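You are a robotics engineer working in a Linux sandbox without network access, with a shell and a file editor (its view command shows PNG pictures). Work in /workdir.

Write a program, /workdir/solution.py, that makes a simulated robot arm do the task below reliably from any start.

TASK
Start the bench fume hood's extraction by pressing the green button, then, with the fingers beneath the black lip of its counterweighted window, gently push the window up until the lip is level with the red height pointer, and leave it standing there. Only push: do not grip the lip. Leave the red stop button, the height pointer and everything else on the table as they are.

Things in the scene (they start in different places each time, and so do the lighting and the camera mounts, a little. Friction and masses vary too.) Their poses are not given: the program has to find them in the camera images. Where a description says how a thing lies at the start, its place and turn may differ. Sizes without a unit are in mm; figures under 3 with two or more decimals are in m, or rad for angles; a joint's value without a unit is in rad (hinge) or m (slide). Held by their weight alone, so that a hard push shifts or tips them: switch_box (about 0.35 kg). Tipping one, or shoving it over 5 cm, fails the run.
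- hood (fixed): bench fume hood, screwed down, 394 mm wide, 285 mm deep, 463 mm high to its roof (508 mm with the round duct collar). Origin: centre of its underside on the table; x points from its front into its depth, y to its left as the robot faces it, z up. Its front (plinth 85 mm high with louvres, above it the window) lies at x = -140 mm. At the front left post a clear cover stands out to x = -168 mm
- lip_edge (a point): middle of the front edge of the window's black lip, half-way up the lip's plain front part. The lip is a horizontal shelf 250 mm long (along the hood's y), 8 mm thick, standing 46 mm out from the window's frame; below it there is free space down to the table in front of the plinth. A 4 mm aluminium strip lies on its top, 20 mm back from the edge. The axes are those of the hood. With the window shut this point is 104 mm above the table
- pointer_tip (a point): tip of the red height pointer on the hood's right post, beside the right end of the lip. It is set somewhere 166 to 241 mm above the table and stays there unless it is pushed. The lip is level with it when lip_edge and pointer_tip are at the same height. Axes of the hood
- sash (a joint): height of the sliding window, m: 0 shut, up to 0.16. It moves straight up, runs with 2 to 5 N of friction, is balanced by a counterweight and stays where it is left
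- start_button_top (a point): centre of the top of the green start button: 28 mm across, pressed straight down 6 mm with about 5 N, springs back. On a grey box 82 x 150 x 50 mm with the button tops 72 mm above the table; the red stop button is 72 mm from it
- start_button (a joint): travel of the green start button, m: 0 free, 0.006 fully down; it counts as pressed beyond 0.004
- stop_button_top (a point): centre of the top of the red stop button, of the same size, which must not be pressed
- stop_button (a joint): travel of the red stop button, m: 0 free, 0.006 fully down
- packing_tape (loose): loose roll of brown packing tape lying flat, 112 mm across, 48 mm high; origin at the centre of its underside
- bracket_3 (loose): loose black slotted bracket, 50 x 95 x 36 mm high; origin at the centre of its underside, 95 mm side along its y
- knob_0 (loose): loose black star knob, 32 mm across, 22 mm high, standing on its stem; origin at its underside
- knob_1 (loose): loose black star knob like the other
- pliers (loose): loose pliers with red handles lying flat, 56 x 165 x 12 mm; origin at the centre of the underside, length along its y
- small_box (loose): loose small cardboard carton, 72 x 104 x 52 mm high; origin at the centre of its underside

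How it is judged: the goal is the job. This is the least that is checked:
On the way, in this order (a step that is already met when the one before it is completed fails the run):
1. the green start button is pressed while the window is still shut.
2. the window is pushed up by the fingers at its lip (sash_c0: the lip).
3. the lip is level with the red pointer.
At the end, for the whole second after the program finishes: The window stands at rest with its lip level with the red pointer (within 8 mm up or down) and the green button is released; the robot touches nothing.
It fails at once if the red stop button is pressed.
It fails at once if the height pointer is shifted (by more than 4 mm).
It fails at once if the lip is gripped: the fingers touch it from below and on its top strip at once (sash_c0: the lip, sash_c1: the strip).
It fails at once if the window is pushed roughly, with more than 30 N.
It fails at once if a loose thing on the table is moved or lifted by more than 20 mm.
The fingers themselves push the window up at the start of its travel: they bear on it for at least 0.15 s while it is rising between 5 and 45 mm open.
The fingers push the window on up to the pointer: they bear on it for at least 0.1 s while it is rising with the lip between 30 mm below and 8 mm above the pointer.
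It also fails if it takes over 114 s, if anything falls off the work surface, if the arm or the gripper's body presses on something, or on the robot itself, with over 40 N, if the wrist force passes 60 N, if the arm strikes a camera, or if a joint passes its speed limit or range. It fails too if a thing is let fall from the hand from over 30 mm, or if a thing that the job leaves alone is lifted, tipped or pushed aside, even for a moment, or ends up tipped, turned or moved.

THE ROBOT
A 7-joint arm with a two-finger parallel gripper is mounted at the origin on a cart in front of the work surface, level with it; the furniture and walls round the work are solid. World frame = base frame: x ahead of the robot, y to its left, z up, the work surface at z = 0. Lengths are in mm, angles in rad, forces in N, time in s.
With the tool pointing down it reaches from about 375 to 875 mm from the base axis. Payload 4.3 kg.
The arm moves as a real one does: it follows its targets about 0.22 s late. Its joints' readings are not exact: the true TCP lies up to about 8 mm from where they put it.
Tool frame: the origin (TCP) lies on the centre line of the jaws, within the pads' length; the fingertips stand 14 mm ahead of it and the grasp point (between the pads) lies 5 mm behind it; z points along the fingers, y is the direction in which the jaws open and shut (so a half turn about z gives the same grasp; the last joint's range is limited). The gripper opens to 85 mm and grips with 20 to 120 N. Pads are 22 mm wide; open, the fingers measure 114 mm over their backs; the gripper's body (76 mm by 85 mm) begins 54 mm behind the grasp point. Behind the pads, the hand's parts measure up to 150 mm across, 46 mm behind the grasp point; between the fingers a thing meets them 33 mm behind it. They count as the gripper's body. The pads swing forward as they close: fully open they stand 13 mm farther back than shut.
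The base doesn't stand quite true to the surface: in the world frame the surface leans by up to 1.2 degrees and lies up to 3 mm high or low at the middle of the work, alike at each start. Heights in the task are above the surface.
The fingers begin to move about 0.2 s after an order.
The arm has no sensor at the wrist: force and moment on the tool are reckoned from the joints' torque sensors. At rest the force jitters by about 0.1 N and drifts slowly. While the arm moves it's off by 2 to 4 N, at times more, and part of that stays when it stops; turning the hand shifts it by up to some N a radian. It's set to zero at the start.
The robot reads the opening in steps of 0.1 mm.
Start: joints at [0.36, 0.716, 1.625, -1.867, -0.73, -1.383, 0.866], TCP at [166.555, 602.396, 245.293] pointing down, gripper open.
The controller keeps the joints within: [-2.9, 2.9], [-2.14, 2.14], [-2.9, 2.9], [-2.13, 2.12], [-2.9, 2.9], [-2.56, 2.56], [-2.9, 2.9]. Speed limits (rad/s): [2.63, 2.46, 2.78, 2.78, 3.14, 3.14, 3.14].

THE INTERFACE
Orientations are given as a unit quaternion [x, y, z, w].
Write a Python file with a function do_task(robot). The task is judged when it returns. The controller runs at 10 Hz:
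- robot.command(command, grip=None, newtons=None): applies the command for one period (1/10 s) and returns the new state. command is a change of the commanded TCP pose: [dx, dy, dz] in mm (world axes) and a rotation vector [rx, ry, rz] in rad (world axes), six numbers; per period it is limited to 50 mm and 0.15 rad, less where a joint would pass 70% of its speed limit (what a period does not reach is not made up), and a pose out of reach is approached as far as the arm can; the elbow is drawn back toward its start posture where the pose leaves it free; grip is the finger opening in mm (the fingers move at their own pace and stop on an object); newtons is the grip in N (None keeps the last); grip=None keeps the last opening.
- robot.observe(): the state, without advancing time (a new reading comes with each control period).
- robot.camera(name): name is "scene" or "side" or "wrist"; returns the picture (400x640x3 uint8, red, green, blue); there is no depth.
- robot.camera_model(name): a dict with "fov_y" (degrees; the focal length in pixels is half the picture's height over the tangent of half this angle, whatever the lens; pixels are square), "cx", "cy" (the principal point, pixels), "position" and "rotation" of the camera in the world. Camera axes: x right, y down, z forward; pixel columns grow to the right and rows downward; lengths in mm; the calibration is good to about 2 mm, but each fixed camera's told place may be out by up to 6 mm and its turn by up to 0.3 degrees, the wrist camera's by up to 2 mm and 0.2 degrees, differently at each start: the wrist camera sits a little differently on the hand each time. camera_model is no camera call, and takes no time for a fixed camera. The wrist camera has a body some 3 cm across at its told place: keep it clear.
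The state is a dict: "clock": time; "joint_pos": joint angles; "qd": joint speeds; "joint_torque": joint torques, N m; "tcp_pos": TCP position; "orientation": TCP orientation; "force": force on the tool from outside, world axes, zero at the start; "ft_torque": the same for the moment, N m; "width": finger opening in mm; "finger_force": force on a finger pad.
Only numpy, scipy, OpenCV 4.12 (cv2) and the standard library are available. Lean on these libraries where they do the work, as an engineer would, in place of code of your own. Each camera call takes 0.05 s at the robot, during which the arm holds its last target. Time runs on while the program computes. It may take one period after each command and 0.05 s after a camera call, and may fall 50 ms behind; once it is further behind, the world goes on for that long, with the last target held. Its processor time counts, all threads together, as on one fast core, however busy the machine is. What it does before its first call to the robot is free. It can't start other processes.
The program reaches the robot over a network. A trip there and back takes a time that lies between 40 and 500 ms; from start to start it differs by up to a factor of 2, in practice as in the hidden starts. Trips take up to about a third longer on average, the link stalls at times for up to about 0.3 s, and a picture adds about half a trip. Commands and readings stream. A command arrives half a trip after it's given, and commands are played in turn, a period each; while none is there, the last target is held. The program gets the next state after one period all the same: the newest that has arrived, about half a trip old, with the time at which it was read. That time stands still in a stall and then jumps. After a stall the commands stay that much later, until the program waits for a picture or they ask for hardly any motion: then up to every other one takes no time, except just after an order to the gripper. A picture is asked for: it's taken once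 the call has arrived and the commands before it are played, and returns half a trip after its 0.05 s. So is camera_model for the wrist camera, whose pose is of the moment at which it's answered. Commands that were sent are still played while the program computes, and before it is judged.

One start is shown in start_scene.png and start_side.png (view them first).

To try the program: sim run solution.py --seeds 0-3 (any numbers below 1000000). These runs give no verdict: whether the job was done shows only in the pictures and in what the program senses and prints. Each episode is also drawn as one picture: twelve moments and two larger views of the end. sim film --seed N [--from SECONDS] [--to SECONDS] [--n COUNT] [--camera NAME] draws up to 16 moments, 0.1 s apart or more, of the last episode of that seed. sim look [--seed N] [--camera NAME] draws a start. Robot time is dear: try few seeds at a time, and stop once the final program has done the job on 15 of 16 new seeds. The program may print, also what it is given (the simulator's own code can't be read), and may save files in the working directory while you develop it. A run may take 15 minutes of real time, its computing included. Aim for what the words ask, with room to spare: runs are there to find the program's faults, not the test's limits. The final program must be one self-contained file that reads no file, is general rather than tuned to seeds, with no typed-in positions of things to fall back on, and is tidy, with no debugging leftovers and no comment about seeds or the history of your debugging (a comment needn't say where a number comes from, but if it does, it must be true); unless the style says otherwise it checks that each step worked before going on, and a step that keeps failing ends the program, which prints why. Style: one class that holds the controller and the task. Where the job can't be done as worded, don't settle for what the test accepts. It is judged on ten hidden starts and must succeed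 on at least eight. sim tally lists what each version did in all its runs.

View /workdir/start_scene.png

View /workdir/start_side.png

```bash
cd /workdir; ls -la; sim --help; sim run --help; sim look --help; sim film --help; python3 -c "import cv2, scipy; print(cv2.__version__, scipy.__version__)"; nproc
```

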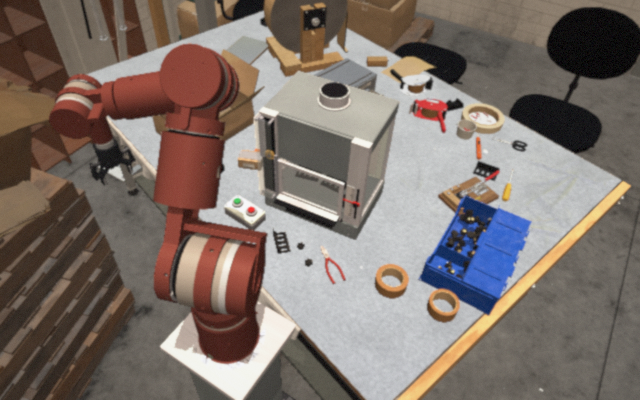

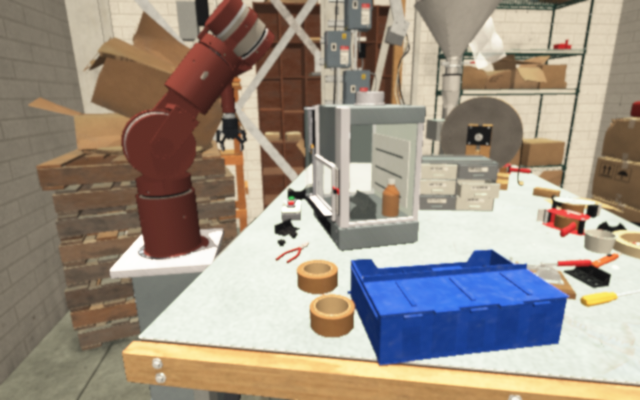

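```text
total 732
drwxr-xr-x  3 agent agent   4096 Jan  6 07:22 .
drwxr-xr-x 23 root  root    4096 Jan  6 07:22 ..
drwxr-xr-x  2 agent agent   4096 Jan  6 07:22 pics
-rw-r--r--  1 agent agent 426714 Jan  1  1970 start_scene.png
-rw-r--r--  1 agent agent 306184 Jan  1  1970 start_side.png
usage: sim [-h] {run,look,film,tally} ...

positional arguments:
  {run,look,film,tally}

options:
  -h, --help            show this help message and exit
usage: sim run [-h] [--seeds SEEDS] [--film] program

positional arguments:
  program

options:
  -h, --help     show this help message and exit
  --seeds SEEDS
  --film
usage: sim look [-h] [--seed SEED] [--camera CAMERA]

options:
  -h, --help       show this help message and exit
  --seed SEED
  --camera CAMERA
usage: sim film [-h] [--seed SEED] [--from START] [--to STOP] [--n N]
                [--camera CAMERA]

options:
  -h, --help       show this help message and exit
  --seed SEED
  --from START
  --to STOP
  --n N
  --camera CAMERA
4.12.0 1.16.1
4
```

```bash
cd /workdir; for s in 0 1 2 3 4 5; do sim look --seed $s; done; sim look --seed 0 --camera wrist; ls pics; sim tally
```

```text
picture: /workdir/pics/look_1.png
picture: /workdir/pics/look_2.png
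picture: /workdir/pics/look_3.png
picture: /workdir/pics/look_4.png
picture: /workdir/pics/look_5.png
picture: /workdir/pics/look_6.png
picture: /workdir/pics/look_7.png
look_1.png
look_2.png
look_3.png
look_4.png
look_5.png
look_6.png
look_7.png
no runs yet
```

```bash
cd /workdir; python3 -c "
import cv2,numpy as np
ims=[cv2.imread(f'pics/look_{i}.png') for i in range(1,8)]
print([i.shape for i in ims])
cv2.imwrite('m.png',np.vstack([np.hstack(ims[0:2]),np.hstack(ims[2:4]),np.hstack(ims[4:6])]))
"
```

View /workdir/m.png

View /workdir/pics/look_7.png

```text
[(400, 640, 3), (400, 640, 3), (400, 640, 3), (400, 640, 3), (400, 640, 3), (400, 640, 3), (400, 640, 3)]
```

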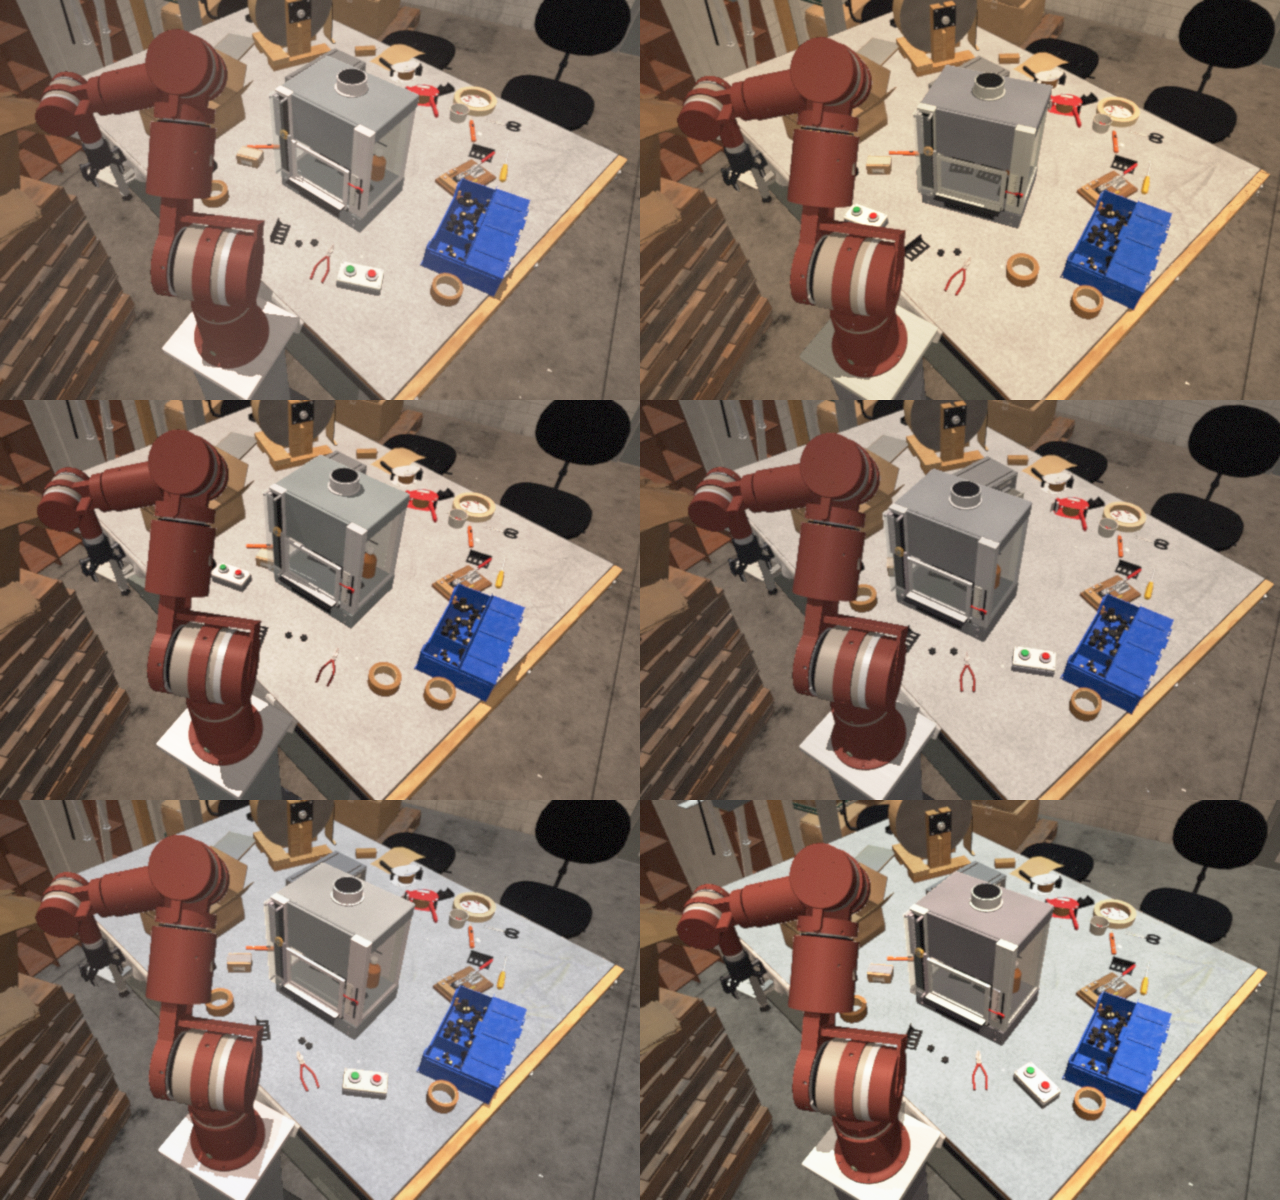

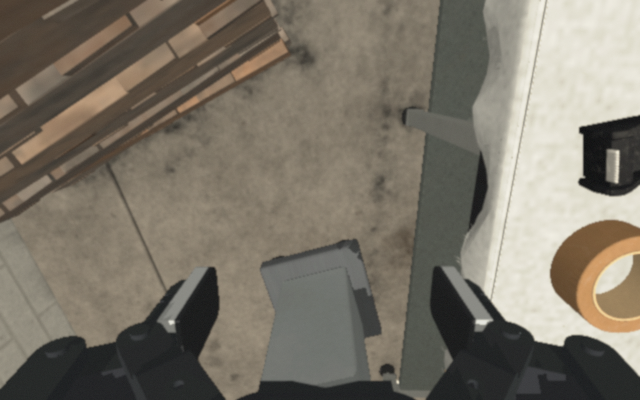

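```bash
cd /workdir; mkdir -p d; cat > p0.py <<'E'
import numpy as np, cv2, pickle, time
def do_task(robot):
    s=robot.observe(); print(s)
    out={}
    for n in ("scene","side","wrist"):
        m=robot.camera_model(n); print(n,m)
        out[n]=(robot.camera(n),m); print(robot.observe()['clock'])
    out['s']=s
    pickle.dump(out,open(f'd/p0_{int(time.time()*1000)}.pkl','wb'))
E
sim run p0.py --seeds 0; ls d pics
```

```text
seed 0: ran (2.18 s)
  peaks (forces smoothed over 0.04 s; joint_speed as a share of its limit): {'wrist_N': 0.05, 'joint_speed': 0.0}
  printed:
    {'clock': 0.0, 'joint_pos': array([ 0.35959166,  0.71621736,  1.62431762, -1.86708081, -0.72986123,
           -1.38330731,  0.86590513]), 'qd': array([-7.24782041e-04, -5.08779172e-04, -2.13121618e-04,  5.39316720e-05,
            3.41889654e-04,  6.77472173e-04,  1.57042407e-04]), 'joint_torque': array([ 5.41042069e-01, -8.77091411e+01,  2.09632403e+01,  2.92444941e+01,
           -1.67075543e+00,  7.09808792e-03,  8.24850202e-03]), 'tcp_pos': array([166.56783396, 602.18190258, 244.90737532]), 'orientation': array([ 7.95781713e-01,  6.05583450e-01, -3.72597240e-04,  1.05237033e-04]), 'force': array([0., 0., 0.]), 'ft_torque': array([-0.00153233, -0.00099117, -0.00230487]), 'finger_force': 0.0, 'width': 85.396}
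    scene {'fov_y': 44.76735954233224, 'cx': 306.2799774729526, 'cy': 195.38825598443808, 'position': array([-513.19913327, -584.77495208, 1404.54973822]), 'rotation': array([ 0.80195465, -0.47019203,  0.17861327, -0.32231273])}
    0.1833
    side {'fov_y': 57.423743488660406, 'cx': 321.69920614909444, 'cy': 197.14503525950943, 'position': array([  332.87006143, -1234.81658285,   490.08758466]), 'rotation': array([ 0.78890303, -0.06389505,  0.03694487, -0.61006926])}
    0.4417
    wrist {'fov_y': 57.74862327106978, 'cx': 324.1847103327339, 'cy': 199.11467811510786, 'position': array([187.59597421, 675.21703433, 372.91891345]), 'rotation': array([ 0.97994816, -0.13290567, -0.02046091,  0.14703411])}
    0.8167
1 run
d:
p0_1799220252190.pkl

pics:
look_1.png
look_2.png
look_3.png
look_4.png
look_5.png
look_6.png
look_7.png
```

```bash
cd /workdir; cat > a0.py <<'E'
import pickle,glob,numpy as np,cv2
from scipy.spatial.transform import Rotation as R
np.set_printoptions(precision=3,suppress=True)
d=pickle.load(open(glob.glob('d/p0*')[0],'rb'))
s=d['s'];Rt=R.from_quat(s['orientation']).as_matrix();m=d['wrist'][1]
print(Rt);print(Rt.T@(m['position']-s['tcp_pos']));print(Rt.T@R.from_quat(m['rotation']).as_matrix())
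def hit(m,u,v,z):
    f=200/np.tan(np.radians(m['fov_y'])/2);r=R.from_quat(m['rotation']).apply([(u-m['cx'])/f,(v-m['cy'])/f,1]);return m['position']+r*(z-m['position'][2])/r[2]
m=d['scene'][1]
for n,p in dict(green=(350,270,72),red=(372,273,72),collar=(351,76,508),lipL=(283,183,104),lipR=(338,213,104),knob=(298,243,10),pl=(320,268,5),br=(280,232,20),tape=(215,190,48),box=(250,155,52),tape2=(446,285,48),bin=(423,262,100),bin2=(462,181,100),tabc=(400,399,0),tab2=(300,310,0),g1=(216,212,72),g2=(222,168,72)).items(): print(n,hit(m,*p))
cv2.imwrite('m.png',np.vstack([cv2.resize(d['scene'][0][40:300,190:490,::-1],None,fx=3.5,fy=3.5,interpolation=cv2.INTER_CUBIC),cv2.resize(d['side'][0][80:280,220:520,::-1],None,fx=3.5,fy=3.5,interpolation=cv2.INTER_CUBIC)]))
E
python3 a0.py
```

View /workdir/m.png

```text
[[ 0.267  0.964 -0.   ]
 [ 0.964 -0.267 -0.001]
 [-0.001 -0.    -1.   ]]
[  75.906    0.765 -128.066]
[[ 0.    -0.956 -0.293]
 [ 1.     0.    -0.001]
 [ 0.001 -0.293  0.956]]
green [ 341.835 -238.612   72.   ]
red [ 366.    -306.557   72.   ]
collar [751.499 -18.004 508.   ]
lipL [553.011 147.031 104.   ]
lipR [ 518.954 -102.862  104.   ]
knob [396.003  -7.002  10.   ]
pl [ 342.032 -126.689    5.   ]
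br [401.352  72.075  20.   ]
tape [439.064 391.048  48.   ]
box [669.524 382.569  52.   ]
tape2 [ 455.46 -530.65   48.  ]
bin [ 466.622 -439.464  100.   ]
bin2 [ 889.111 -437.352  100.   ]
tabc [  61.689 -537.267    0.   ]
tab2 [ 169.268 -146.582    0.   ]
g1 [333.703 302.609  72.   ]
g2 [534.116 423.206  72.   ]
```

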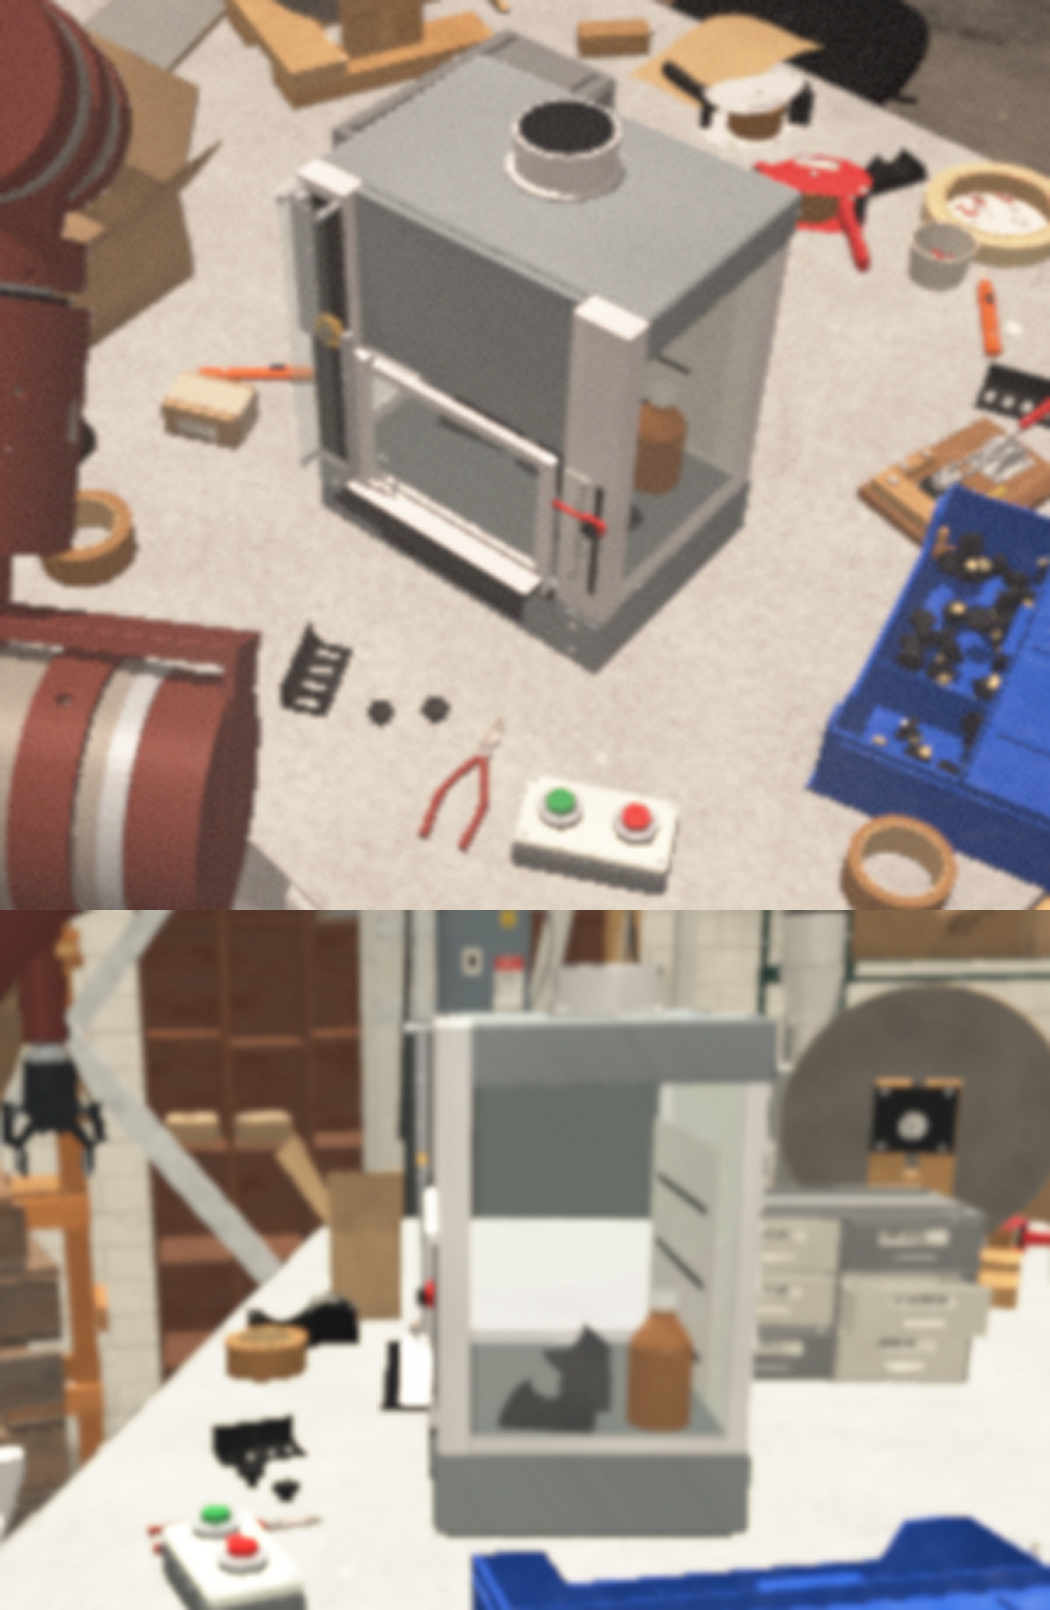

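```bash
cd /workdir; cat > lib0.txt <<'E'
import numpy as np, cv2, pickle, time
from scipy.spatial.transform import Rotation as R
LOG=[];PICS=[]
def ori(yaw,pitch):
    # pitch: below horizontal
    z=np.array([np.cos(yaw)*np.cos(pitch),np.sin(yaw)*np.cos(pitch),-np.sin(pitch)])
    y=np.array([np.sin(yaw),-np.cos(yaw),0])
    return R.from_matrix(np.c_[np.cross(y,z),y,z])
class A:
    def __init__(s,r):
        s.r=r;st=r.observe();s.p=st['tcp_pos'].copy();s.R=R.from_quat(st['orientation'])
    def cmd(s,d,**k):
        st=s.r.command(d,**k);LOG.append((st,s.p.copy(),s.R.as_quat()));s.st=st;return st
    def go(s,p,Rr,v=20,w=0.07,**k):
        p=np.array(p,float);dp=p-s.p;dr=(Rr*s.R.inv()).as_rotvec()
        n=int(max(np.linalg.norm(dp)/v,np.linalg.norm(dr)/w)*1.5)+2
        f=np.diff((1-np.cos(np.linspace(0,np.pi,n+1)))/2)
        for a in f:
            s.p=s.p+dp*a;s.R=R.from_rotvec(dr*a)*s.R
            s.cmd(np.r_[dp*a,dr*a],**k)
    def wait(s,n=7):
        for i in range(n): s.cmd(np.zeros(6))
        print(round(s.st['clock'],1),'err',(s.st['tcp_pos']-s.p).round(1),(R.from_quat(s.st['orientation'])*s.R.inv()).as_rotvec().round(3),'q',s.st['joint_pos'].round(2),'F',s.st['force'].round(1))
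    def pic(s,*names):
        for n in names: PICS.append((n,s.r.camera(n),s.r.camera_model(n),s.r.observe()))
def save(tag): pickle.dump((LOG,PICS),open(f'd/{tag}_{int(time.time()*1000)}.pkl','wb'))
E
cat lib0.txt > p1.py; cat >> p1.py <<'E'
def do_task(robot):
    a=A(robot);D=np.radians
    a.pic('scene','side')
    a.go([300,400,400],ori(D(53),D(90)),v=30,grip=0);a.wait();a.pic('wrist')
    a.go([420,100,400],ori(D(10),D(70)),v=30);a.wait();a.pic('wrist','scene')
    a.go([430,0,330],ori(0,D(45)));a.wait();a.pic('wrist','scene','side')
    a.go([460,0,250],ori(0,D(30)));a.wait();a.pic('wrist','scene','side')
    a.go([480,-60,200],ori(D(-8),D(25)));a.wait();a.pic('wrist','scene','side')
    a.go([440,-100,300],ori(D(-8),D(50)));a.wait();a.pic('wrist')
    a.go([342,-238,200],ori(D(-35),D(90)));a.wait();a.pic('wrist','scene','side')
    save('p1')
E
sim run p1.py --seeds 0; ls pics
```

```text
seed 0: stopped at 10.05 s: the force at the wrist passed 60 N (10.05 s)
  peaks (forces smoothed over 0.04 s; joint_speed as a share of its limit): {'wrist_N': 61.44, 'joint_speed': 0.59}
  printed:
    2.7 err [-0.6 -0.7 -0.4] [-0.001  0.003 -0.002] q [-0.56  0.41  2.26 -1.92 -0.31 -1.49  0.84] F [ 1.9 -0.2 -2.8]
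    5.8 err [28.4 25.5 39.3] [-0.009  0.049  0.021] q [-1.59  0.51  2.9  -2.12 -0.39 -1.4   1.19] F [ 5.5 -6.   1.8]
    8.3 err [134.7  44.6 153.8] [-0.009  0.207  0.016] q [-1.88  0.41  2.9  -2.12 -0.64 -1.16  1.18] F [ 6.2 -6.6  4.2]
seed 0 drawn, picture: /workdir/pics/film_2_0.png
1 run
film_2_0.png
look_1.png
look_2.png
look_3.png
look_4.png
look_5.png
look_6.png
look_7.png
```

View /workdir/pics/film_2_0.png

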